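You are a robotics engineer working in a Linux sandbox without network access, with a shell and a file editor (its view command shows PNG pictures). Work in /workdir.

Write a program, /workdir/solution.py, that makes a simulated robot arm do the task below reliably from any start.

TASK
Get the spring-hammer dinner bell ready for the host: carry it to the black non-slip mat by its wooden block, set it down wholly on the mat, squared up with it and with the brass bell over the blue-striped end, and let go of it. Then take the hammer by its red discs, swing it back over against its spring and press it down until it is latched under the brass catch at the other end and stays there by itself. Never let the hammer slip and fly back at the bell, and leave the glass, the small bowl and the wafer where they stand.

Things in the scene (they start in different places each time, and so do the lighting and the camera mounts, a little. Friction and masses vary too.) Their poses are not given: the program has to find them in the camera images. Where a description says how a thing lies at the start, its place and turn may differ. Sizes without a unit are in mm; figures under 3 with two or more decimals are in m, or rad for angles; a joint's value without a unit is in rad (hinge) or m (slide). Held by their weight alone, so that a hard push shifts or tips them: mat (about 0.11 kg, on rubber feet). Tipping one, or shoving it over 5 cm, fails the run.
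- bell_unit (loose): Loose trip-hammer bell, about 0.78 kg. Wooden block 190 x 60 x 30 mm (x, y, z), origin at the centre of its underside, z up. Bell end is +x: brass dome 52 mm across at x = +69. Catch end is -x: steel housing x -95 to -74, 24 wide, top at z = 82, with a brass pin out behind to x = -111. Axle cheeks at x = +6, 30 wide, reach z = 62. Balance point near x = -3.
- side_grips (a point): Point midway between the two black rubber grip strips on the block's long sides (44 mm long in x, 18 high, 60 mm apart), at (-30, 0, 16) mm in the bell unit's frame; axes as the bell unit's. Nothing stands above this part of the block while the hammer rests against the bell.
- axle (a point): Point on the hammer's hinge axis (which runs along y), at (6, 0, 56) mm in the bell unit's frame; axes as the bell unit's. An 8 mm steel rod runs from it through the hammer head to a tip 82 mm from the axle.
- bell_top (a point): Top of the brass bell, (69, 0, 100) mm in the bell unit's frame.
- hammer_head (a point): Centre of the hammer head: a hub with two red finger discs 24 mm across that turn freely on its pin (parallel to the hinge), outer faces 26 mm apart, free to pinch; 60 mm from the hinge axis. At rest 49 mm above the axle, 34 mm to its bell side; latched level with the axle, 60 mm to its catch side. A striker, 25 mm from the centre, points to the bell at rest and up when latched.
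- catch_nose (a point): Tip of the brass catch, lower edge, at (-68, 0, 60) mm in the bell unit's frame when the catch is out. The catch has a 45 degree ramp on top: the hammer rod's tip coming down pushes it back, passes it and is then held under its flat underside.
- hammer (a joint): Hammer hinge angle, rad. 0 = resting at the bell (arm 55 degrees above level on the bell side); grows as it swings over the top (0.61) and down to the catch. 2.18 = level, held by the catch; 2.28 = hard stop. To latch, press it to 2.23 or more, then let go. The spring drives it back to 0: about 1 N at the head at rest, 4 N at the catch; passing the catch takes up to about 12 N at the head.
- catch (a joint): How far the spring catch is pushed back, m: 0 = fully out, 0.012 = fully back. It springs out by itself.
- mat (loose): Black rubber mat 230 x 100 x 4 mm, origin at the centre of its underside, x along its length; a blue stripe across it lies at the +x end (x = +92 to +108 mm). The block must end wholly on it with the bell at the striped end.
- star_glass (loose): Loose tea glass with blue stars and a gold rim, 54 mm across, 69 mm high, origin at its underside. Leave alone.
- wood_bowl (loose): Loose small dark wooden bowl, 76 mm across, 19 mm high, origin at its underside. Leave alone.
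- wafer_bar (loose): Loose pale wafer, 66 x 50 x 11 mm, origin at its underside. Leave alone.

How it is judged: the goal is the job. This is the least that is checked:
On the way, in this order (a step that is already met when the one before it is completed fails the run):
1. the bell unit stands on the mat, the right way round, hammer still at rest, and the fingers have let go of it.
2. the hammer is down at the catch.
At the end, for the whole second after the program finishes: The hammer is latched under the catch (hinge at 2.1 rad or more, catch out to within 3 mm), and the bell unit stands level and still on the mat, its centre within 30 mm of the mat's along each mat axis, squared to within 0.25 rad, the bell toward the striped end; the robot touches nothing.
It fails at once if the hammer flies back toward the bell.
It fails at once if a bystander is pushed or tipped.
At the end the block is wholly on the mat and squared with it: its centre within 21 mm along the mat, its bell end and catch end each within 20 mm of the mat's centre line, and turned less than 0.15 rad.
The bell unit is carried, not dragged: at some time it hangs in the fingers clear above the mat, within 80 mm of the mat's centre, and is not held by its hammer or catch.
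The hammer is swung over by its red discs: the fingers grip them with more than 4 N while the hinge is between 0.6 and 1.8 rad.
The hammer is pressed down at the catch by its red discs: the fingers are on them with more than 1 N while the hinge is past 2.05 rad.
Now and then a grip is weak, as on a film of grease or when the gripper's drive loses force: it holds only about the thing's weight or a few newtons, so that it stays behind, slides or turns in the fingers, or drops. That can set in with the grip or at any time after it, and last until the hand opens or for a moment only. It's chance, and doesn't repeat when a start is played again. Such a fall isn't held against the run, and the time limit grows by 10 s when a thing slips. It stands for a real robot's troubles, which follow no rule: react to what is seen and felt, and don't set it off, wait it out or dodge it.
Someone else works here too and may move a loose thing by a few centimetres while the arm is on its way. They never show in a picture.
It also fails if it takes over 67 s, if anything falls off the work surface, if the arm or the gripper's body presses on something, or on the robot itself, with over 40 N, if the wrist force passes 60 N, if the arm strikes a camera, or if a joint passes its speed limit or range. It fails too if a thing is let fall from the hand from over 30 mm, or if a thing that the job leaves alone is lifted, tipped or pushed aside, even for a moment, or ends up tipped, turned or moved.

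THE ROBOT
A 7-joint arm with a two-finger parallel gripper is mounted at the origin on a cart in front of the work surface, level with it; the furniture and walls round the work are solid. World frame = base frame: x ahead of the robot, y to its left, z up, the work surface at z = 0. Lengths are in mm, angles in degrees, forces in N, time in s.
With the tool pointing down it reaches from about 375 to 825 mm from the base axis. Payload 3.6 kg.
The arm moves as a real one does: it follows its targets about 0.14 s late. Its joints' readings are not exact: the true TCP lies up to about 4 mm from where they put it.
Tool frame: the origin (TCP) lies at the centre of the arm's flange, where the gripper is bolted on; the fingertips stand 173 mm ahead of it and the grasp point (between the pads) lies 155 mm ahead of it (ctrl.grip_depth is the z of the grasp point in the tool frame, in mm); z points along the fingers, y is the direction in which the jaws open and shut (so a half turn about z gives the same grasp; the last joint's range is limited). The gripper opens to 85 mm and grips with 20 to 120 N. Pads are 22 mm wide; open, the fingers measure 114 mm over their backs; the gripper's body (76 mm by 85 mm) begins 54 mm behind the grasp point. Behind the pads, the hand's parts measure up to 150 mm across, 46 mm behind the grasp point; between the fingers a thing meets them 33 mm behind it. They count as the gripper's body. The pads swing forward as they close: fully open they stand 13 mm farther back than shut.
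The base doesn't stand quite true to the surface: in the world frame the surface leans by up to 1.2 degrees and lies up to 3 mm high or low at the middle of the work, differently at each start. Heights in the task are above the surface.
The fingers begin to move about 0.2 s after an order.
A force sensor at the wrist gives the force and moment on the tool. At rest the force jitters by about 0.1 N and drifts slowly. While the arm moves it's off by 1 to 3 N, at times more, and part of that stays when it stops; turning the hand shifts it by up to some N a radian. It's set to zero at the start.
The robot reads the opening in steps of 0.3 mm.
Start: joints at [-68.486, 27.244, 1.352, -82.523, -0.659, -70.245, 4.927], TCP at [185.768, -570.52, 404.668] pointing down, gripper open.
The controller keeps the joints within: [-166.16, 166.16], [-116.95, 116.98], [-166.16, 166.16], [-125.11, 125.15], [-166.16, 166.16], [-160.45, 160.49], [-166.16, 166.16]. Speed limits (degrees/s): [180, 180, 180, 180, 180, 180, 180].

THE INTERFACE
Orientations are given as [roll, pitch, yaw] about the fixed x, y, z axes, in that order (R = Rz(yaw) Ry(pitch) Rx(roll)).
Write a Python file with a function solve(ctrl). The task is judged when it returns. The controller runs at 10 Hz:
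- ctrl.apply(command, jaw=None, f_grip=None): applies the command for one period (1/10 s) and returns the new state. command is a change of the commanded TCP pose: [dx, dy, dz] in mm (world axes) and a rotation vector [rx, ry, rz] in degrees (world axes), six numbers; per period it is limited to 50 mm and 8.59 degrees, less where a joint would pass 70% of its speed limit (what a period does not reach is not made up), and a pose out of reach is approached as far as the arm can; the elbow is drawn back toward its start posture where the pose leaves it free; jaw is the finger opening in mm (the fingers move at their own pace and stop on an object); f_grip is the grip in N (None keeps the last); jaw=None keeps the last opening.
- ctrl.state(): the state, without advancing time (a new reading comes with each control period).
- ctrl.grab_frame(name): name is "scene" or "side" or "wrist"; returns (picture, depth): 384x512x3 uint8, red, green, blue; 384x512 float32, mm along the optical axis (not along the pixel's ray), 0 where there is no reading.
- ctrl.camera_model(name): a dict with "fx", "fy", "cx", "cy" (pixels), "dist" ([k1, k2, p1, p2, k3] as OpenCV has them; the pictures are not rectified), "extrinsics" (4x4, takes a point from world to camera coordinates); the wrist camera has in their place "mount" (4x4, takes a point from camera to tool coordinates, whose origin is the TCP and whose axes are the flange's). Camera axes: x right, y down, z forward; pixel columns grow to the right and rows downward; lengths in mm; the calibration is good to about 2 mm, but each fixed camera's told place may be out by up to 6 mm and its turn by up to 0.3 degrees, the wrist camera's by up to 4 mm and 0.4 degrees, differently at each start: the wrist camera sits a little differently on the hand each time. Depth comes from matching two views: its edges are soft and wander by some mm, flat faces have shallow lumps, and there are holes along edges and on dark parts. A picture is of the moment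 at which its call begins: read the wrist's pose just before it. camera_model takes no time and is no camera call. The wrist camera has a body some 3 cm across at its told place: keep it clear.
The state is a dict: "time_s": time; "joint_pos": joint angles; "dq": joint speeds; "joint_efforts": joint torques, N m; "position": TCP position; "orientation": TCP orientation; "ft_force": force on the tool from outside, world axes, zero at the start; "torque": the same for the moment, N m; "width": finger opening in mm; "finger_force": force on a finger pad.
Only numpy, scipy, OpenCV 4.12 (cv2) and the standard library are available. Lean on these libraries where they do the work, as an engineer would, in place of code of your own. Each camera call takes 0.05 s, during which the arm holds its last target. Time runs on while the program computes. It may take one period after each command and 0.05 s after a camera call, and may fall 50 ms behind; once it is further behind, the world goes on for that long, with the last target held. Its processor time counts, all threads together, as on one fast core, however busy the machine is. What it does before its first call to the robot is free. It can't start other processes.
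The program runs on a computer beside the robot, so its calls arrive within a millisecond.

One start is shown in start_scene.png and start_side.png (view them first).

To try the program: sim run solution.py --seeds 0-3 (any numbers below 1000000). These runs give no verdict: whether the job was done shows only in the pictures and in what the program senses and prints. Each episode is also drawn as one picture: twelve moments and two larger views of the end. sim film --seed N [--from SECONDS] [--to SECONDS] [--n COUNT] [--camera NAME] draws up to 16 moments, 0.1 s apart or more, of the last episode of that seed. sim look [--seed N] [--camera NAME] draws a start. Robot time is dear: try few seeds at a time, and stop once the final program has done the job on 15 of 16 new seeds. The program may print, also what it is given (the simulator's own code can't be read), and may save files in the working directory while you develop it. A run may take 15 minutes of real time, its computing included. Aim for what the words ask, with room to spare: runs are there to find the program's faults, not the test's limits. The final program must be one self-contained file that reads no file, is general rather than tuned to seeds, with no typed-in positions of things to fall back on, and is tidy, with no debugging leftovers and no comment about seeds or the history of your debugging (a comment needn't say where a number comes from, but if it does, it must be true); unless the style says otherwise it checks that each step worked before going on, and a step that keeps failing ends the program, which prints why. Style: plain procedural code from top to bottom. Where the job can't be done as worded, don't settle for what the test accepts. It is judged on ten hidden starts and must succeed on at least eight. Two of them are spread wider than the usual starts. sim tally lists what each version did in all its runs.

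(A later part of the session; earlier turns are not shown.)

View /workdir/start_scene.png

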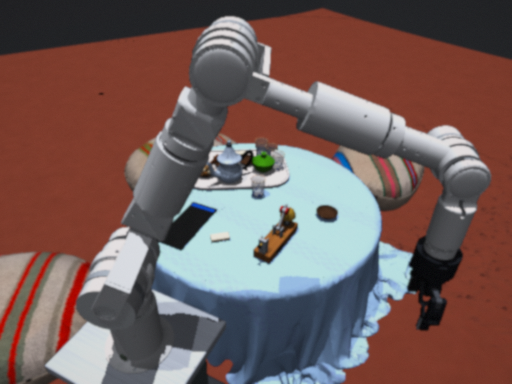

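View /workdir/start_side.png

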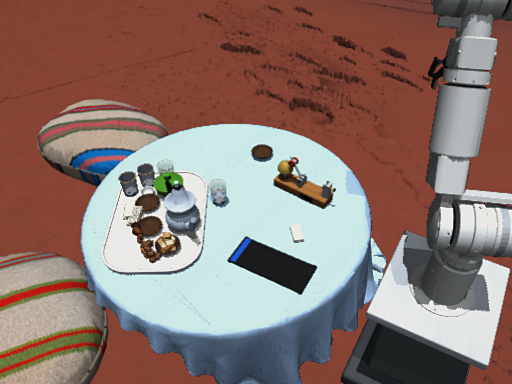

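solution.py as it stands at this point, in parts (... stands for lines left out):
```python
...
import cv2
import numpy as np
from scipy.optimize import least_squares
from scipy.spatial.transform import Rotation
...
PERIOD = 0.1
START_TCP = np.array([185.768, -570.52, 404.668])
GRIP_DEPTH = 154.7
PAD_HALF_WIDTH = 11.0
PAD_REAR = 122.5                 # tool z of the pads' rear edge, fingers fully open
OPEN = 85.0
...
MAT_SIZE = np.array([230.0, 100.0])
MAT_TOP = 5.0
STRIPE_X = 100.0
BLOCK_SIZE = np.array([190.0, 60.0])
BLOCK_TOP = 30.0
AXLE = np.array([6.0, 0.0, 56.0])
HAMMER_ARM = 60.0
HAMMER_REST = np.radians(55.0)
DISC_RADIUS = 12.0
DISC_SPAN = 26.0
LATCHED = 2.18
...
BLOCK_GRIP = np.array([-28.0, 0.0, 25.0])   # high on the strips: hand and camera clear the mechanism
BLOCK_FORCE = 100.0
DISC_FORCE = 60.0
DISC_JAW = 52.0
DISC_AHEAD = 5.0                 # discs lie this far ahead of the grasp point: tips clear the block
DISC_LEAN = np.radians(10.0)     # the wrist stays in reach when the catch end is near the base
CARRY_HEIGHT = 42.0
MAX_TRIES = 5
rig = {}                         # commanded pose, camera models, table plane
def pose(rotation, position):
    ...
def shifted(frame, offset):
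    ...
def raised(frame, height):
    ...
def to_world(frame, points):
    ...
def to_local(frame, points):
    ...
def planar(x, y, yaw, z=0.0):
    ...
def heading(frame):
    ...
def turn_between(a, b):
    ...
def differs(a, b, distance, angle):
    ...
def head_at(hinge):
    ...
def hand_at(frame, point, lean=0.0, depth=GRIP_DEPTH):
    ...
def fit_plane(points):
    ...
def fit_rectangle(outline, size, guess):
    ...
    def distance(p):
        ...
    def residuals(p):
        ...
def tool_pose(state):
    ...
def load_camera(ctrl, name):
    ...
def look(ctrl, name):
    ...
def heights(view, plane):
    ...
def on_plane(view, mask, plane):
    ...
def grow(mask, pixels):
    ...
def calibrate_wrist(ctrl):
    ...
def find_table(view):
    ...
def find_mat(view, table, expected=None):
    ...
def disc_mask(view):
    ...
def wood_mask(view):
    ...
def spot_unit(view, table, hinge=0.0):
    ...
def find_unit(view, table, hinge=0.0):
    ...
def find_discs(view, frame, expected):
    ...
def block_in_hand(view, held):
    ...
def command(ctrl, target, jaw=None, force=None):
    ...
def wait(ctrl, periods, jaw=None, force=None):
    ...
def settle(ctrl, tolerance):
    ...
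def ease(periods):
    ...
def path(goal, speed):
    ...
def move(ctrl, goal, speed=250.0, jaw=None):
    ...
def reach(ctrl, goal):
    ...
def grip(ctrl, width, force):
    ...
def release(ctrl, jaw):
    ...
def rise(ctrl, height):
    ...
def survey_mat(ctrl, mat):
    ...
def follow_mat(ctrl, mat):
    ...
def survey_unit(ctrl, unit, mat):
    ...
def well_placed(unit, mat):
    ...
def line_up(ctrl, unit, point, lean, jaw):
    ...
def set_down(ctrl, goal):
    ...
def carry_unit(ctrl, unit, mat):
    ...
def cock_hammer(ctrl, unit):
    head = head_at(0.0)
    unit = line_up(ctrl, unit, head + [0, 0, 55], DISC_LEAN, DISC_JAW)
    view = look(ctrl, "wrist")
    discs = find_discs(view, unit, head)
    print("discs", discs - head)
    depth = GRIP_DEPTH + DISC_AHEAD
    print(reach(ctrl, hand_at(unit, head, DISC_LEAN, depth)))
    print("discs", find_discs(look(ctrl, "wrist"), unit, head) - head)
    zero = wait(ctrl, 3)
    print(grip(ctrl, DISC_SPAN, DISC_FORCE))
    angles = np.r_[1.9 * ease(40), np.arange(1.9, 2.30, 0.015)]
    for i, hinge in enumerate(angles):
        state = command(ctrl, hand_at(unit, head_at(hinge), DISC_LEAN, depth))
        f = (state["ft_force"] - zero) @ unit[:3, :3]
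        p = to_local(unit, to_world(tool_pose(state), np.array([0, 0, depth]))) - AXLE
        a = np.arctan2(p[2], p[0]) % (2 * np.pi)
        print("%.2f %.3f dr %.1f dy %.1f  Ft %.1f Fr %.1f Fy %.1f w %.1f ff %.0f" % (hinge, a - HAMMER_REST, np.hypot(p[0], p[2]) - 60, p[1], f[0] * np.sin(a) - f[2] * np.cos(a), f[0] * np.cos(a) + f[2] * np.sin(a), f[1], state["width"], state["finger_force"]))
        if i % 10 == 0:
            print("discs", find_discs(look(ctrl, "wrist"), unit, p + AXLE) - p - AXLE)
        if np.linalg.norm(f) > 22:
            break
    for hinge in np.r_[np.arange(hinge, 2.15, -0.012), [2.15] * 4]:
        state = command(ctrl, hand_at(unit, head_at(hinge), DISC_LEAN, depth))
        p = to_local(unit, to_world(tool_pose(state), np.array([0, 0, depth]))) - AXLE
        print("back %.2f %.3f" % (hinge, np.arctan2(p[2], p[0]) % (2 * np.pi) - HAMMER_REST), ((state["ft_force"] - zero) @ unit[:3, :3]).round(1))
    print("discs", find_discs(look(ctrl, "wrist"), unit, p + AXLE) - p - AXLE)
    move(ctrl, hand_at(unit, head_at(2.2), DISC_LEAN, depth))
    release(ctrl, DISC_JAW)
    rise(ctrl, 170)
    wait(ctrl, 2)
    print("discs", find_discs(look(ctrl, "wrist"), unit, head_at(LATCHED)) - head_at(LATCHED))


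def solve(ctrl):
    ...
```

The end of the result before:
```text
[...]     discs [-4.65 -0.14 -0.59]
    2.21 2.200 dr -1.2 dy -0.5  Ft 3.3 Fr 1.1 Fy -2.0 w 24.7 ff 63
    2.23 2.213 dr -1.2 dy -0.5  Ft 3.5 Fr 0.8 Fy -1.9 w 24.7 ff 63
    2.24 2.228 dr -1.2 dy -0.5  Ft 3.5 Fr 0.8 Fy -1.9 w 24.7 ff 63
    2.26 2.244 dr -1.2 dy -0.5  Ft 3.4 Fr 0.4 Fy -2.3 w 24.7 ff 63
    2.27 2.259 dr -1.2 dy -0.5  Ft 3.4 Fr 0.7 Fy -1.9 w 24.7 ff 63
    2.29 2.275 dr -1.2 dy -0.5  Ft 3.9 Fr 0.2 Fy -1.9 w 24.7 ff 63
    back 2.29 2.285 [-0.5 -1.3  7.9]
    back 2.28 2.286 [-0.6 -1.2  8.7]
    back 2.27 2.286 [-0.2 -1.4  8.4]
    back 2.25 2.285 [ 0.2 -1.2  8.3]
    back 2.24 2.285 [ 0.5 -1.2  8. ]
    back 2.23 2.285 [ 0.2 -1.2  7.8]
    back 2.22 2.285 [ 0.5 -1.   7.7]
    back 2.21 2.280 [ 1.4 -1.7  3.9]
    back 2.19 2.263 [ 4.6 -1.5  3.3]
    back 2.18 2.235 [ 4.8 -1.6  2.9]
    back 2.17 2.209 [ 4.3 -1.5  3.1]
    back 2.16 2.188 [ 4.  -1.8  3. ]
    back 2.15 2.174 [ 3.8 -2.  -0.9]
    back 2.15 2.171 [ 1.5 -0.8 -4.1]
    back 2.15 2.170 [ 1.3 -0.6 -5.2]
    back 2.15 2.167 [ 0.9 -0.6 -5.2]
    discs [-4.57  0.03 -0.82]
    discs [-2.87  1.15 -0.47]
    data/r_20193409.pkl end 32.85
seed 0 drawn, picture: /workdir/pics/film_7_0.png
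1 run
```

View /workdir/pics/film_7_0.png

```bash
cd /workdir; cat > fr.py <<'E'
import pickle,sys,cv2,numpy as np
d=pickle.load(open(sys.argv[1],'rb'))
t0,t1=(float(sys.argv[2]),float(sys.argv[3])) if len(sys.argv)>2 else (0,999)
ims=[]
for n,s,(im,dp) in d['frames']:
    if t0<=s['time_s']<=t1:
        im=im[...,::-1].copy();cv2.putText(im,'%.2f'%s['time_s'],(5,20),0,.7,(0,255,0),2);ims.append(im)
if len(ims)>20: ims=[ims[i] for i in np.linspace(0,len(ims)-1,20).astype(int)]
while len(ims)%4: ims.append(ims[0]*0)
cv2.imwrite('m.png',np.vstack([np.hstack(ims[i:i+4]) for i in range(0,len(ims),4)]))
E
cat > lg.py <<'E'
import pickle,sys,numpy as np
np.set_printoptions(precision=1,suppress=True,linewidth=200,floatmode='fixed')
d=pickle.load(open(sys.argv[1],'rb'))
for s,T,j in d['log']:
    if float(sys.argv[2])<=s['time_s']<=float(sys.argv[3]): print('%.2f'%s['time_s'],T[:3,3],s['position']-T[:3,3],'F',s['ft_force'],'M',s['torque']*100,'w %.1f ff %.0f'%(s['width'],s['finger_force']),j, '%.0f'%s['joint_pos'][3])
E
python3 fr.py data/r_20193409.pkl; python3 lg.py data/r_20193409.pkl 8 24.5
```

View /workdir/m.png

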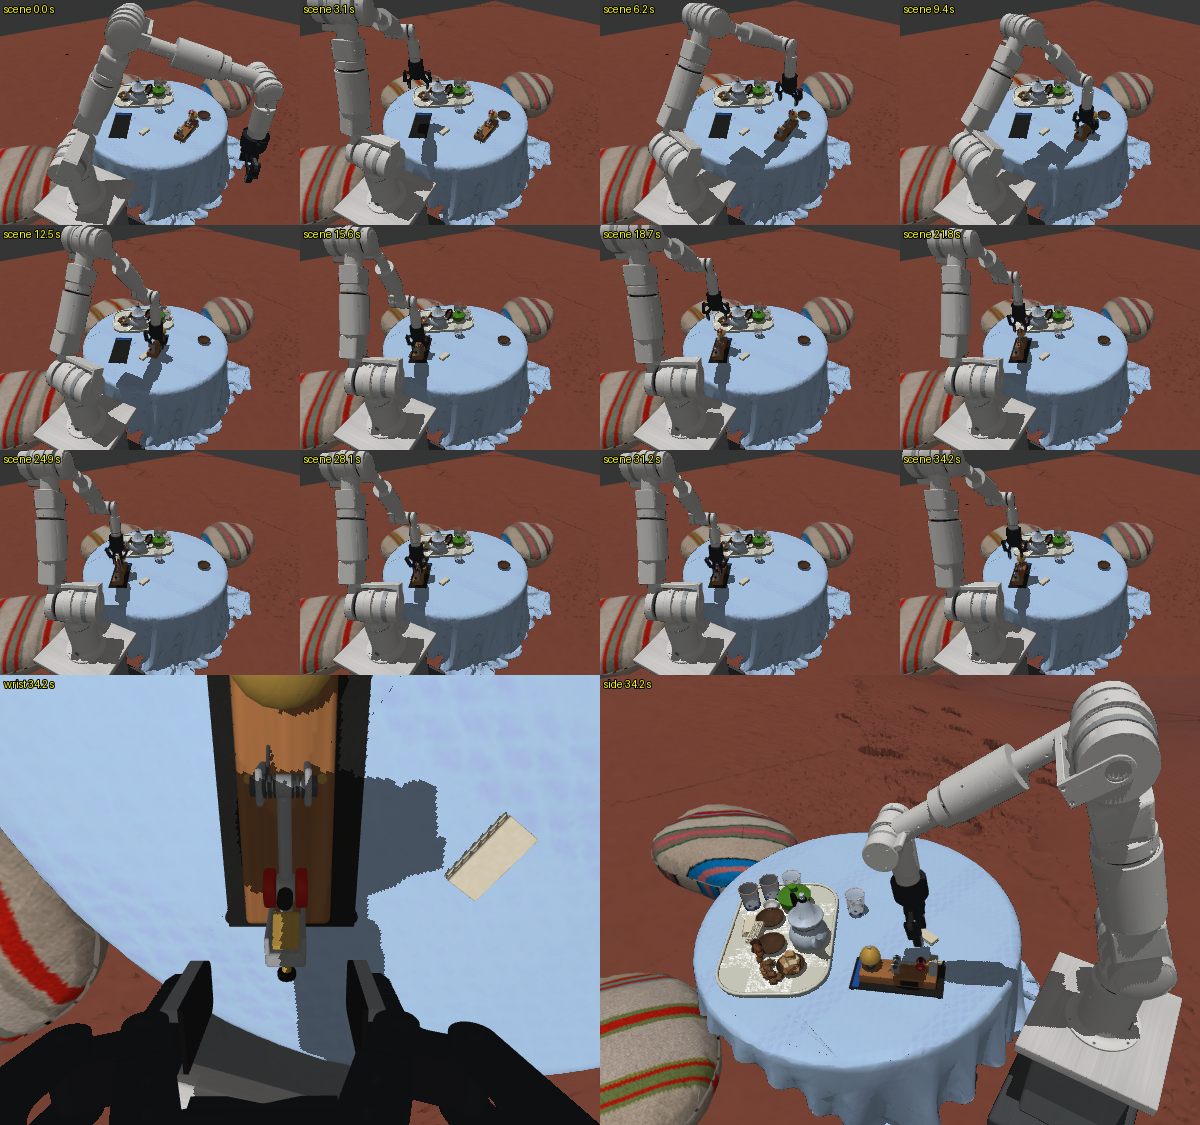

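```text
8.05 [ 553.6 -241.2  219.0] [-0.0 -0.1  7.5] F [-0.4  0.4 -0.3] M [0.2 1.2 0.2] w 85.0 ff 0 None -93
8.15 [ 553.6 -241.2  212.9] [-0.0 -0.0  7.8] F [-0.9 -0.3  0.1] M [-0.2  1.1  1.3] w 85.0 ff 0 None -93
8.25 [ 553.6 -241.2  206.8] [0.0 0.0 8.0] F [-0.3 -0.5  0.2] M [-0.6  1.7  0.9] w 85.0 ff 0 None -93
8.35 [ 553.6 -241.3  200.9] [0.0 0.0 7.8] F [-0.9 -0.7  0.6] M [-1.6  0.8  0.7] w 85.0 ff 0 None -93
8.45 [ 553.6 -241.3  195.3] [0.0 0.0 7.5] F [-0.8 -0.1  0.4] M [-0.2  0.5  0.7] w 85.0 ff 0 None -94
8.55 [ 553.6 -241.3  190.3] [0.0 0.0 6.9] F [-0.4 -0.2 -0.1] M [0.4 1.7 0.5] w 85.0 ff 0 None -94
8.65 [ 553.6 -241.3  186.0] [0.0 0.0 6.1] F [-0.4 -1.0 -0.4] M [-0.2  1.4  0.3] w 85.0 ff 0 None -94
8.75 [ 553.6 -241.3  182.5] [0.0 0.0 5.1] F [0.1 0.1 0.1] M [0.3 0.4 0.7] w 85.0 ff 0 None -94
8.85 [ 553.6 -241.3  179.9] [-0.0  0.0  3.9] F [-0.7  0.2 -0.3] M [0.1 1.2 0.8] w 85.0 ff 0 None -94
8.95 [ 553.6 -241.3  178.3] [-0.0  0.0  2.7] F [-1.1 -0.3 -0.1] M [-1.0  1.8  0.4] w 85.0 ff 0 None -94
9.05 [ 553.6 -241.3  177.8] [-0.0  0.0  1.3] F [-0.7 -0.4 -0.0] M [-0.5  1.6  0.5] w 85.0 ff 0 None -94
9.15 [ 553.6 -241.3  177.8] [0.0 0.0 0.4] F [-0.4 -0.2  0.1] M [-0.2  1.9  0.1] w 85.0 ff 0 None -94
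9.25 [ 553.6 -241.3  177.8] [ 0.0 -0.0  0.1] F [-0.5 -0.1  0.3] M [ 0.0  1.3 -0.2] w 85.0 ff 0 None -94
9.35 [ 553.6 -241.3  177.8] [-0.0  0.0  0.1] F [-0.3 -0.2  0.1] M [-0.4  0.9  0.8] w 85.0 ff 0 None -94
9.45 [ 553.6 -241.3  177.8] [-0.0  0.0  0.0] F [-0.4 -0.1  0.1] M [-0.7  0.7  0.1] w 85.0 ff 0 None -94
9.55 [ 553.6 -241.3  177.8] [-0.1  0.0 -0.0] F [-0.4 -0.1  0.2] M [-0.0  0.8  0.2] w 85.0 ff 0 None -94
9.65 [ 553.6 -241.3  177.8] [-0.1  0.0 -0.1] F [-0.4 -0.3  0.3] M [-0.3  1.6 -0.0] w 85.0 ff 0 0.0 -94
9.75 [ 553.6 -241.3  177.8] [-0.1  0.1 -0.1] F [-0.5 -0.3  0.2] M [-0.6  0.9  0.5] w 85.0 ff 0 0.0 -94
9.85 [ 553.6 -241.3  177.8] [-0.2  0.1 -0.1] F [-0.3 -0.1  0.3] M [-0.3  0.5  0.5] w 72.9 ff 0 0.0 -94
9.95 [ 553.6 -241.3  177.8] [-0.1  0.0  0.2] F [-9.2  4.8 42.5] M [160.6 153.6  11.9] w 58.7 ff 65 0.0 -94
10.05 [ 553.6 -241.3  177.8] [ 0.0 -0.0  0.5] F [-1.4  1.5 17.5] M [67.2  9.8  0.9] w 57.9 ff 111 0.0 -94
10.15 [ 553.6 -241.3  177.8] [ 0.0 -0.0  0.5] F [-1.7  1.7 19.9] M [77.2 18.2  0.1] w 57.9 ff 111 0.0 -94
10.30 [ 553.6 -241.3  179.9] [ 0.0 -0.0 -1.6] F [-0.9  1.1 19.0] M [63.9  5.2  0.2] w 57.9 ff 111 None -94
10.40 [ 553.6 -241.3  185.7] [-0.0 -0.0 -7.3] F [-0.0  0.3 10.3] M [31.5 -9.2  0.4] w 57.9 ff 110 None -94
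10.50 [ 553.6 -241.3  194.1] [ -1.2   0.6 -14.6] F [ 0.2  0.1 -7.7] M [3.9 5.7 1.6] w 57.9 ff 108 None -94
10.60 [ 553.6 -241.3  203.5] [ -2.5   1.0 -17.2] F [-0.6 -0.2 -8.2] M [ 2.3 25.3  1.0] w 57.9 ff 108 None -94
10.70 [ 553.6 -241.3  211.9] [ -1.1   0.6 -14.7] F [ 0.7 -0.4 -6.3] M [ 1.7 13.0  0.9] w 57.9 ff 108 None -94
10.80 [ 553.6 -241.3  217.7] [ -0.5   0.3 -10.6] F [-1.0 -0.9 -6.8] M [ 1.3 15.9  0.2] w 57.9 ff 108 None -93
10.90 [ 553.6 -241.3  219.8] [-0.3  0.1 -5.5] F [ 0.1 -0.3 -6.8] M [ 1.2 15.7  1.0] w 57.9 ff 108 None -93
11.00 [ 553.6 -241.3  219.8] [-0.2  0.1 -1.8] F [-0.1 -0.0 -7.3] M [ 2.0 16.1  0.9] w 57.9 ff 108 None -93
11.10 [ 553.6 -241.3  219.8] [-0.2  0.1 -0.7] F [-0.4 -0.3 -7.4] M [ 1.3 18.5  0.7] w 57.9 ff 108 None -93
11.20 [ 553.6 -241.3  219.8] [-0.2  0.1 -0.4] F [-0.5  0.0 -7.6] M [ 1.6 18.7  0.5] w 57.9 ff 108 None -93
11.35 [ 553.2 -239.9  219.8] [ 0.3 -1.3 -0.2] F [-0.8 -0.2 -7.7] M [ 0.1 20.6  0.6] w 57.9 ff 108 None -93
11.45 [ 551.9 -235.8  219.9] [ 2.0 -4.6  0.6] F [-0.7 -0.4 -8.2] M [-0.0 20.9  0.4] w 57.9 ff 108 None -93
11.55 [ 549.7 -228.9  219.9] [ 3.6 -8.7  1.2] F [ 0.3 -0.5 -7.3] M [-4.1 10.4  0.1] w 57.9 ff 108 None -93
11.65 [ 546.8 -219.4  220.0] [  3.5 -12.9   0.6] F [ 0.0 -0.5 -6.8] M [-1.9 16.5  0.1] w 57.9 ff 108 None -94
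11.75 [ 543.1 -207.4  220.1] [  3.6 -17.6   0.4] F [ 0.0 -1.3 -7.1] M [-2.4 16.4 -0.4] w 57.9 ff 108 None -95
11.85 [ 538.6 -193.2  220.2] [  4.1 -21.3   0.2] F [-0.8 -1.5 -6.8] M [-6.9 18.3 -0.1] w 57.9 ff 108 None -96
11.95 [ 533.6 -176.9  220.4] [  5.7 -22.4   0.1] F [ 1.1 -1.1 -7.8] M [-3.7 15.3 -0.4] w 57.9 ff 108 None -98
12.05 [ 527.9 -158.9  220.6] [  7.0 -23.6   0.0] F [-0.3 -0.1 -8.2] M [-2.8 16.7  0.6] w 57.9 ff 108 None -100
12.15 [ 521.9 -139.4  220.7] [  7.9 -24.9   0.0] F [ 0.7 -0.6 -7.6] M [-3.4 16.8 -0.1] w 57.9 ff 108 None -101
12.25 [ 515.4 -118.6  220.9] [  8.7 -26.2   0.1] F [-0.2  0.6 -7.4] M [-2.9 18.1  0.5] w 57.9 ff 108 None -103
12.35 [508.7 -97.0 221.1] [  9.2 -27.2   0.1] F [ 0.4  0.3 -7.8] M [-4.3 18.0  0.8] w 57.9 ff 108 None -105
12.45 [501.8 -74.9 221.3] [  9.7 -27.4   0.2] F [-1.9 -0.2 -6.3] M [-4.6 18.2  0.5] w 57.9 ff 108 None -107
12.55 [494.8 -52.6 221.6] [ 10.0 -26.6   0.2] F [-0.7  0.6 -6.5] M [-5.4 17.9  0.6] w 57.9 ff 108 None -109
12.65 [487.9 -30.5 221.8] [ 10.1 -25.1   0.3] F [-0.1  0.7 -7.0] M [ 4.4 16.3  1.2] w 57.9 ff 108 None -110
12.75 [481.2  -8.9 222.0] [  9.7 -25.0   0.3] F [-1.7 -0.8 -6.5] M [-4.1 19.6 -0.2] w 57.9 ff 108 None -112
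12.85 [474.8  11.9 222.2] [  9.2 -24.1   0.4] F [-1.2 -0.1 -7.1] M [-3.4 19.0  0.6] w 57.9 ff 108 None -113
12.95 [468.7  31.4 222.3] [  8.6 -22.8   0.4] F [-0.6 -0.8 -6.6] M [-4.1 18.9  0.9] w 57.9 ff 108 None -114
13.05 [463.1  49.4 222.5] [  7.8 -21.0   0.4] F [-0.4 -0.6 -7.0] M [-3.0 18.9  1.8] w 57.9 ff 108 None -115
13.15 [458.0  65.7 222.7] [  6.9 -18.9   0.5] F [ 0.2 -0.4 -7.4] M [-2.9 19.4  1.1] w 57.9 ff 108 None -116
13.25 [453.6  79.9 222.8] [  5.9 -16.4   0.5] F [-0.4  0.3 -7.3] M [-3.4 19.7  1.4] w 57.9 ff 108 None -116
13.35 [449.8  91.9 222.9] [  4.9 -13.6   0.6] F [ 0.3 -0.0 -7.0] M [-3.0 19.7  1.3] w 57.9 ff 108 None -117
13.45 [446.9 101.4 223.0] [  3.8 -10.7   0.5] F [-0.8  1.1 -6.3] M [-0.7 19.8  1.9] w 57.9 ff 108 None -117
13.55 [444.7 108.2 223.0] [ 2.9 -8.1  0.3] F [-0.8  0.5 -7.3] M [-4.3 19.4  1.9] w 57.9 ff 108 None -117
13.65 [443.4 112.4 223.1] [ 1.9 -5.0  0.1] F [-1.0  0.2 -7.6] M [-2.8 20.0  1.3] w 57.9 ff 108 None -117
13.75 [443.0 113.8 223.1] [ 1.0 -2.2  0.1] F [-0.5  0.0 -7.2] M [-7.0 16.8  1.8] w 57.9 ff 108 None -117
13.85 [443.0 113.8 223.1] [ 0.2 -0.5  0.2] F [-0.6  0.0 -7.2] M [-4.5 18.0  1.5] w 57.9 ff 108 None -117
13.95 [443.0 113.8 223.1] [-0.3 -0.4  0.3] F [-0.8 -0.1 -7.1] M [-7.4 17.6  1.2] w 57.9 ff 108 None -117
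14.10 [443.0 113.8 223.1] [-0.9 -0.6  0.4] F [-0.6 -0.1 -6.9] M [-8.5 17.6  0.8] w 57.9 ff 108 None -117
14.25 [443.0 113.8 223.1] [-0.9 -0.5  0.7] F [-0.5 -0.3 -7.2] M [-8.1 18.1  0.4] w 57.9 ff 108 None -117
14.35 [443.0 113.8 223.1] [-0.4 -0.3  0.9] F [-0.4 -0.3 -7.2] M [-8.2 16.9  0.5] w 57.9 ff 108 None -117
14.45 [443.0 113.8 221.1] [-0.2 -0.2  2.4] F [-0.4 -0.2 -7.1] M [-7.3 15.6  0.9] w 57.9 ff 108 None -117
14.55 [443.0 113.8 215.6] [-0.2 -0.1  5.9] F [-0.8 -0.4 -7.0] M [-10.1  22.7   0.6] w 57.9 ff 108 None -117
14.65 [443.0 113.8 208.1] [0.7 0.3 9.2] F [-0.8 -0.5 -6.8] M [-8.9 19.0  0.6] w 57.9 ff 108 None -117
14.75 [443.0 113.8 200.6] [ 1.8  0.7 10.6] F [ 0.1 -0.2 -6.6] M [-5.1  8.3  0.7] w 57.9 ff 108 None -117
14.85 [443.0 113.8 195.1] [1.1 0.4 8.6] F [-1.0 -0.3 -7.8] M [-9.4 19.8  0.3] w 57.9 ff 108 None -117
14.95 [443.0 113.8 193.1] [0.6 0.2 4.6] F [-0.8 -0.4 -7.8] M [-8.8 19.4  0.6] w 57.9 ff 108 None -118
15.05 [443.0 113.8 192.3] [0.4 0.1 2.1] F [-0.7 -0.5 -7.1] M [-8.9 18.3  1.4] w 57.9 ff 108 None -118
15.15 [443.0 113.8 191.5] [0.3 0.1 1.4] F [-1.0 -0.1 -7.2] M [-8.4 18.6  0.6] w 57.9 ff 108 None -118
15.25 [443.0 113.8 190.7] [0.2 0.1 1.2] F [-0.4 -0.1 -7.0] M [-7.9 17.5  1.4] w 57.9 ff 108 None -118
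15.35 [443.0 113.8 189.9] [0.0 0.0 1.1] F [-0.4 -0.5 -7.2] M [-8.5 17.6  0.9] w 57.9 ff 108 None -118
15.45 [443.0 113.8 189.1] [-0.1 -0.0  1.1] F [-0.3 -0.0 -7.0] M [-8.0 17.7  0.7] w 57.9 ff 108 None -118
15.55 [443.0 113.8 188.3] [-0.2 -0.1  1.0] F [-0.6 -0.6 -7.4] M [-8.6 17.5  0.3] w 57.9 ff 108 None -118
15.65 [443.0 113.8 187.5] [-0.4 -0.1  0.9] F [-0.0 -0.6 -7.3] M [-8.2 16.9  1.0] w 57.9 ff 108 None -118
15.75 [443.0 113.8 186.7] [-0.5 -0.2  0.9] F [-0.3 -0.2 -6.1] M [-6.4 13.1  1.0] w 57.9 ff 108 None -118
15.85 [443.0 113.8 185.9] [-0.6 -0.2  1.4] F [-3.2  1.1  8.8] M [-16.5  42.0   0.9] w 57.9 ff 110 None -118
15.95 [443.0 113.8 187.3] [-0.6 -0.2 -0.1] F [-3.3  1.4 12.0] M [-20.6  43.2   0.5] w 57.9 ff 111 None -118
16.05 [443.0 113.8 187.3] [-0.7 -0.2  0.0] F [-2.1  0.8  5.0] M [-15.8  26.2   1.8] w 57.9 ff 110 85.0 -118
16.15 [443.0 113.8 187.3] [-0.7 -0.2  0.1] F [-2.5  0.5  3.8] M [-18.4  37.2   0.6] w 57.9 ff 109 85.0 -118
16.25 [443.0 113.8 187.3] [-0.3 -0.3 -0.1] F [-0.2 -0.4  0.2] M [-1.0  0.1  0.4] w 70.8 ff 0 85.0 -117
16.35 [443.0 113.8 187.3] [-0.0 -0.2 -0.0] F [-0.6 -0.3  0.5] M [-2.0  2.6  1.1] w 83.9 ff 0 85.0 -117
16.45 [443.0 113.8 189.7] [-0.0 -0.1 -2.2] F [-0.7 -0.3  0.1] M [-1.6  0.9  0.4] w 85.0 ff 0 None -117
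16.55 [443.0 113.8 196.6] [-0.3 -0.2 -8.6] F [-0.6  0.0 -0.7] M [-0.9  1.1  0.4] w 85.0 ff 0 None -117
16.65 [443.0 113.8 207.4] [ -0.3  -0.2 -14.2] F [-0.5 -0.4 -0.4] M [-1.6  1.1  0.7] w 85.0 ff 0 None -117
16.75 [443.0 113.8 220.9] [ -0.1  -0.1 -17.7] F [-0.7 -0.1 -0.3] M [-1.1  1.5  0.7] w 85.0 ff 0 None -117
16.85 [443.0 113.8 236.0] [ -0.0   0.1 -19.8] F [-0.2 -0.6  0.1] M [-1.3  1.4  0.7] w 85.0 ff 0 None -116
16.95 [443.0 113.8 251.0] [ -0.1   0.2 -20.5] F [-0.4 -0.9 -0.4] M [-2.2  1.6  0.7] w 85.0 ff 0 None -116
17.05 [443.0 113.8 264.6] [ -0.0   0.3 -19.3] F [ 0.0 -0.9  0.3] M [-1.8  1.2  0.5] w 85.0 ff 0 None -115
17.15 [443.0 113.8 275.4] [ -0.0   0.3 -16.3] F [-0.8  0.2  0.7] M [-1.7  1.4  0.6] w 85.0 ff 0 None -114
17.25 [443.0 113.8 282.3] [ -0.0   0.2 -11.8] F [-0.7 -0.4  0.5] M [-2.3  1.0  1.1] w 85.0 ff 0 None -114
17.35 [443.0 113.8 284.7] [-0.0  0.2 -6.0] F [-0.4 -0.4 -0.1] M [-1.2  0.6  0.6] w 85.0 ff 0 None -113
17.45 [444.2 114.4 287.0] [-1.1 -0.4 -4.0] F [-0.8 -0.5 -0.3] M [-3.0  2.8  1.0] w 85.0 ff 0 85.0 -113
17.55 [447.6 116.1 293.5] [-3.5 -1.7 -7.2] F [-0.7  0.0 -1.1] M [-2.4  3.4  0.5] w 85.0 ff 0 85.0 -113
17.65 [452.8 118.6 303.4] [ -5.9  -2.9 -11.5] F [-0.6  0.1 -1.0] M [-3.0  3.1  0.2] w 85.0 ff 0 85.0 -112
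17.75 [459.2 121.8 315.7] [ -7.6  -3.8 -14.9] F [-0.9 -0.4 -0.5] M [-0.8  3.0  1.1] w 85.0 ff 0 85.0 -111
17.85 [466.0 125.1 328.7] [ -8.5  -4.5 -16.7] F [-0.2  0.3 -0.7] M [-1.4  2.3  0.8] w 85.0 ff 0 85.0 -109
17.95 [472.4 128.3 340.9] [ -8.3  -5.1 -16.5] F [-0.8  1.0  0.6] M [-1.5  1.8  0.9] w 85.0 ff 0 85.0 -107
18.05 [477.6 130.8 350.9] [ -7.2  -4.8 -14.4] F [-0.9 -0.3  0.3] M [-0.4  1.8  0.5] w 85.0 ff 0 85.0 -105
18.15 [481.0 132.5 357.4] [ -5.2  -3.8 -10.5] F [-1.0 -0.4 -0.2] M [-0.7  0.4  0.3] w 85.0 ff 0 85.0 -104
18.25 [482.2 133.1 359.7] [-2.6 -2.0 -5.4] F [-1.0 -0.7 -0.0] M [-0.4  0.0  0.7] w 85.0 ff 0 85.0 -103
18.35 [482.2 133.1 359.7] [-0.6 -0.7 -1.7] F [-0.2 -0.3  0.3] M [-0.5  0.8  0.3] w 85.0 ff 0 None -102
18.45 [482.2 133.1 359.7] [-0.2 -0.3 -0.6] F [-0.7 -0.4  0.1] M [-1.2  1.5  1.0] w 85.0 ff 0 None -102
18.65 [484.1 133.7 358.2] [-1.8 -0.5  1.6] F [-0.6 -0.2 -0.5] M [-1.1  2.5  0.6] w 85.0 ff 0 52.0 -102
18.75 [489.4 135.5 353.8] [-6.1 -1.3  6.6] F [-1.0 -0.7  0.6] M [-2.3  5.3  0.7] w 85.0 ff 0 52.0 -101
18.85 [497.3 138.1 347.4] [-9.6 -2.2  9.6] F [-1.0  0.1  0.2] M [-1.2  2.0 -0.2] w 72.9 ff 0 52.0 -101
18.95 [506.6 141.3 339.7] [-11.7  -3.1  10.9] F [-0.6  0.2 -0.1] M [-0.8  0.7  0.6] w 58.7 ff 0 52.0 -100
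19.05 [515.9 144.4 332.0] [-11.7  -3.3  10.8] F [-0.4 -0.7  0.3] M [ 0.5 -5.8 -0.1] w 52.0 ff 0 52.0 -98
19.15 [523.8 147.0 325.6] [-10.7  -3.0   9.5] F [-0.9 -0.9  0.3] M [ 1.5 -5.3  0.5] w 52.0 ff 0 52.0 -96
19.25 [529.1 148.8 321.2] [-8.0 -2.3  7.0] F [-1.3 -0.3  0.1] M [ 2.8 -8.5  0.1] w 52.0 ff 0 52.0 -95
19.35 [530.9 149.4 319.7] [-4.2 -1.2  3.5] F [-0.4 -0.6 -0.9] M [ 3.0 -9.1  0.5] w 52.0 ff 0 52.0 -94
19.45 [530.9 149.4 319.7] [-1.2 -0.3  1.0] F [-0.6  0.0  0.1] M [ 3.6 -9.7  1.0] w 52.0 ff 0 None -93
19.55 [530.9 149.4 319.7] [-0.3 -0.1  0.3] F [-0.4 -0.3 -0.0] M [  3.5 -10.0   0.7] w 52.0 ff 0 None -93
19.65 [530.9 149.4 319.7] [-0.1  0.0  0.3] F [-0.4 -0.1  0.4] M [ 3.6 -8.6 -0.2] w 52.0 ff 0 None -93
19.85 [530.9 149.5 319.0] [-0.0  0.0  0.8] F [-0.5 -0.2  0.2] M [ 3.6 -9.3  0.7] w 52.0 ff 0 None -93
19.95 [531.0 149.5 316.8] [-0.0  0.0  2.5] F [-0.6 -0.4  0.5] M [ 3.4 -8.8  0.7] w 52.0 ff 0 None -93
20.05 [531.1 149.6 313.4] [0.5 0.2 4.7] F [-0.8 -0.5 -0.1] M [ 3.5 -7.9  0.6] w 52.0 ff 0 None -93
20.15 [531.3 149.7 308.9] [1.0 0.3 6.6] F [-0.2 -0.7  0.7] M [ 3.6 -8.9  0.3] w 52.0 ff 0 None -93
20.25 [531.5 149.9 303.5] [0.5 0.1 7.3] F [-0.6 -0.3  0.2] M [ 2.3 -8.8  0.6] w 52.0 ff 0 None -93
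20.35 [531.7 150.0 297.6] [ 0.2 -0.0  7.8] F [-0.7 -0.4  0.2] M [ 2.8 -8.4  1.1] w 52.0 ff 0 None -94
20.45 [531.9 150.2 291.6] [ 0.0 -0.1  8.0] F [-0.7  0.0  0.2] M [ 2.8 -9.0  0.6] w 52.0 ff 0 None -94
20.55 [532.1 150.3 285.7] [-0.1 -0.1  7.9] F [-0.6 -0.5  0.1] M [ 2.7 -9.4  0.8] w 52.0 ff 0 None -94
20.65 [532.3 150.5 280.3] [-0.2 -0.1  7.3] F [-0.2 -0.5  0.0] M [ 2.6 -9.5  0.6] w 52.0 ff 0 None -95
20.75 [532.5 150.6 275.8] [-0.2 -0.1  6.4] F [-1.0 -0.3 -0.2] M [ 2.8 -8.4  0.6] w 52.0 ff 0 None -95
20.85 [532.6 150.7 272.4] [-0.1 -0.1  5.1] F [-0.4 -0.6  0.6] M [ 2.8 -9.1  0.2] w 52.0 ff 0 None -95
20.95 [532.7 150.7 270.2] [-0.1 -0.1  3.6] F [-0.7 -0.4  0.2] M [ 2.8 -9.0  1.0] w 52.0 ff 0 None -95
21.05 [532.7 150.8 269.5] [-0.1 -0.1  1.8] F [-0.7 -0.3  0.1] M [ 2.4 -8.8 -0.1] w 52.0 ff 0 None -95
21.15 [532.7 150.8 269.5] [-0.0 -0.0  0.6] F [-0.3 -0.1  0.2] M [ 3.1 -9.4  0.5] w 52.0 ff 0 None -95
21.25 [532.7 150.8 269.5] [ 0.0 -0.0  0.2] F [-0.4 -0.2  0.2] M [ 3.2 -8.7  0.5] w 52.0 ff 0 None -95
21.35 [532.7 150.8 269.5] [0.0 0.0 0.1] F [-0.5 -0.3  0.3] M [ 3.2 -8.8  0.1] w 52.0 ff 0 None -95
21.45 [532.7 150.8 269.5] [0.0 0.0 0.1] F [-0.3 -0.2  0.4] M [ 4.4 -8.1  0.3] w 52.0 ff 0 None -95
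21.60 [532.7 150.8 269.5] [0.0 0.0 0.0] F [-0.3 -0.3  0.4] M [ 3.3 -9.1  0.3] w 52.0 ff 0 None -95
21.70 [532.7 150.8 269.5] [ 0.0  0.0 -0.0] F [-0.6 -0.2  0.2] M [ 3.9 -8.8  0.7] w 52.0 ff 0 None -95
21.80 [532.7 150.8 269.5] [ 0.0  0.0 -0.0] F [-0.4 -0.1  0.3] M [ 3.8 -9.4  0.2] w 52.0 ff 0 None -95
21.90 [532.7 150.8 269.5] [ 0.0  0.0 -0.1] F [-0.5 -0.0  0.3] M [ 3.7 -8.6  0.1] w 52.0 ff 0 0.0 -95
22.00 [532.7 150.8 269.5] [ 0.0  0.0 -0.1] F [-0.6 -0.1  0.5] M [ 3.7 -8.2  0.2] w 52.0 ff 0 0.0 -95
22.10 [532.7 150.8 269.5] [ 0.0  0.0 -0.1] F [-0.6 -0.1  0.4] M [ 3.6 -8.7  0.2] w 38.9 ff 0 0.0 -95
22.20 [532.7 150.8 269.5] [0.1 0.2 0.0] F [-1.1  3.3  4.1] M [44.9 25.2 -7.8] w 24.7 ff 63 0.0 -95
22.30 [532.7 150.8 269.5] [ 0.0  0.3 -0.0] F [-0.7  1.3  5.3] M [12.9  8.3 -1.0] w 24.7 ff 63 0.0 -95
22.40 [532.6 150.7 269.6] [ 0.1  0.4 -0.1] F [-0.9  1.2  5.2] M [17.3 10.0 -0.6] w 24.7 ff 63 None -95
22.55 [532.2 150.5 269.9] [ 0.6  0.6 -0.4] F [-0.9  1.0  5.1] M [15.0 11.2 -1.9] w 24.7 ff 63 None -95
22.65 [531.5 150.3 270.4] [ 1.2  0.8 -0.9] F [0.4 1.5 7.1] M [24.7 -7.0 -2.0] w 24.7 ff 63 None -95
22.75 [530.6 149.9 271.0] [ 2.0  1.2 -1.7] F [ 2.2  2.9 10.3] M [ 42.6 -23.4  -4.8] w 24.7 ff 64 None -95
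22.85 [529.4 149.3 271.8] [ 2.9  1.6 -2.3] F [4.5 3.7 8.3] M [ 56.1 -69.6  -4.1] w 24.7 ff 63 None -96
22.95 [527.9 148.7 272.8] [ 3.6  1.9 -2.7] F [5.3 3.8 7.7] M [ 58.2 -92.6  -3.4] w 24.7 ff 63 None -96
23.05 [526.1 148.0 273.8] [ 4.0  2.1 -2.8] F [5.3 3.0 8.6] M [ 51.9 -94.1  -1.0] w 24.7 ff 63 None -96
23.15 [524.0 147.1 274.9] [ 4.5  2.4 -2.9] F [5.9 3.1 8.6] M [ 43.9 -96.1  -1.2] w 24.7 ff 63 None -96
23.25 [521.7 146.1 276.0] [ 5.0  2.5 -2.8] F [5.6 3.4 9.6] M [ 51.6 -89.3  -3.1] w 24.7 ff 64 None -96
23.35 [519.0 145.0 277.0] [ 5.5  2.6 -2.7] F [ 5.3  4.9 10.4] M [ 78.4 -74.3  -8.3] w 24.7 ff 64 None -97
23.45 [516.1 143.8 278.0] [ 5.9  2.8 -2.4] F [ 4.4  5.2 11.6] M [ 88.7 -62.9 -10.2] w 24.7 ff 64 None -97
23.60 [513.0 142.5 278.8] [ 5.6  2.6 -1.9] F [ 4.8  5.0 12.9] M [ 83.3 -52.8  -9.8] w 24.7 ff 64 None -98
23.70 [509.6 141.1 279.5] [ 6.4  2.9 -1.7] F [ 3.5  5.1 14.6] M [ 83.6 -42.4  -9.4] w 24.7 ff 64 None -98
23.80 [506.0 139.6 280.0] [ 6.8  3.1 -1.3] F [ 4.0  5.3 15.8] M [ 81.0 -29.2 -10.1] w 24.7 ff 64 None -99
23.90 [502.3 138.1 280.2] [ 7.1  3.1 -0.7] F [ 3.1  5.0 17.6] M [76.9 -9.9 -9.8] w 24.7 ff 65 None -99
24.00 [498.4 136.5 280.2] [ 7.2  3.1 -0.2] F [ 1.5  4.4 19.6] M [ 70.8  15.1 -10.9] w 24.7 ff 65 None -100
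24.10 [494.4 134.9 279.8] [7.1 3.1 0.4] F [ 0.7  4.7 21.3] M [ 63.8  40.8 -11.3] w 24.7 ff 65 None -100
24.20 [490.4 133.2 279.1] [6.2 2.6 0.6] F [-1.4  3.3 20.7] M [45.9 77.8 -9.7] w 24.7 ff 65 None -101
24.30 [486.4 131.6 278.1] [5.9 2.4 0.9] F [-2.7  2.6 20.5] M [ 32.5 104.1  -8.1] w 24.7 ff 65 None -102
24.40 [482.4 130.0 276.7] [5.5 2.1 1.1] F [-4.4  2.0 19.6] M [ 21.0 124.3  -7.5] w 24.7 ff 65 None -103
24.50 [478.6 128.4 275.1] [5.1 1.9 1.2] F [-5.4  0.9 17.9] M [ 11.9 135.0  -5.6] w 24.7 ff 64 None -103
```

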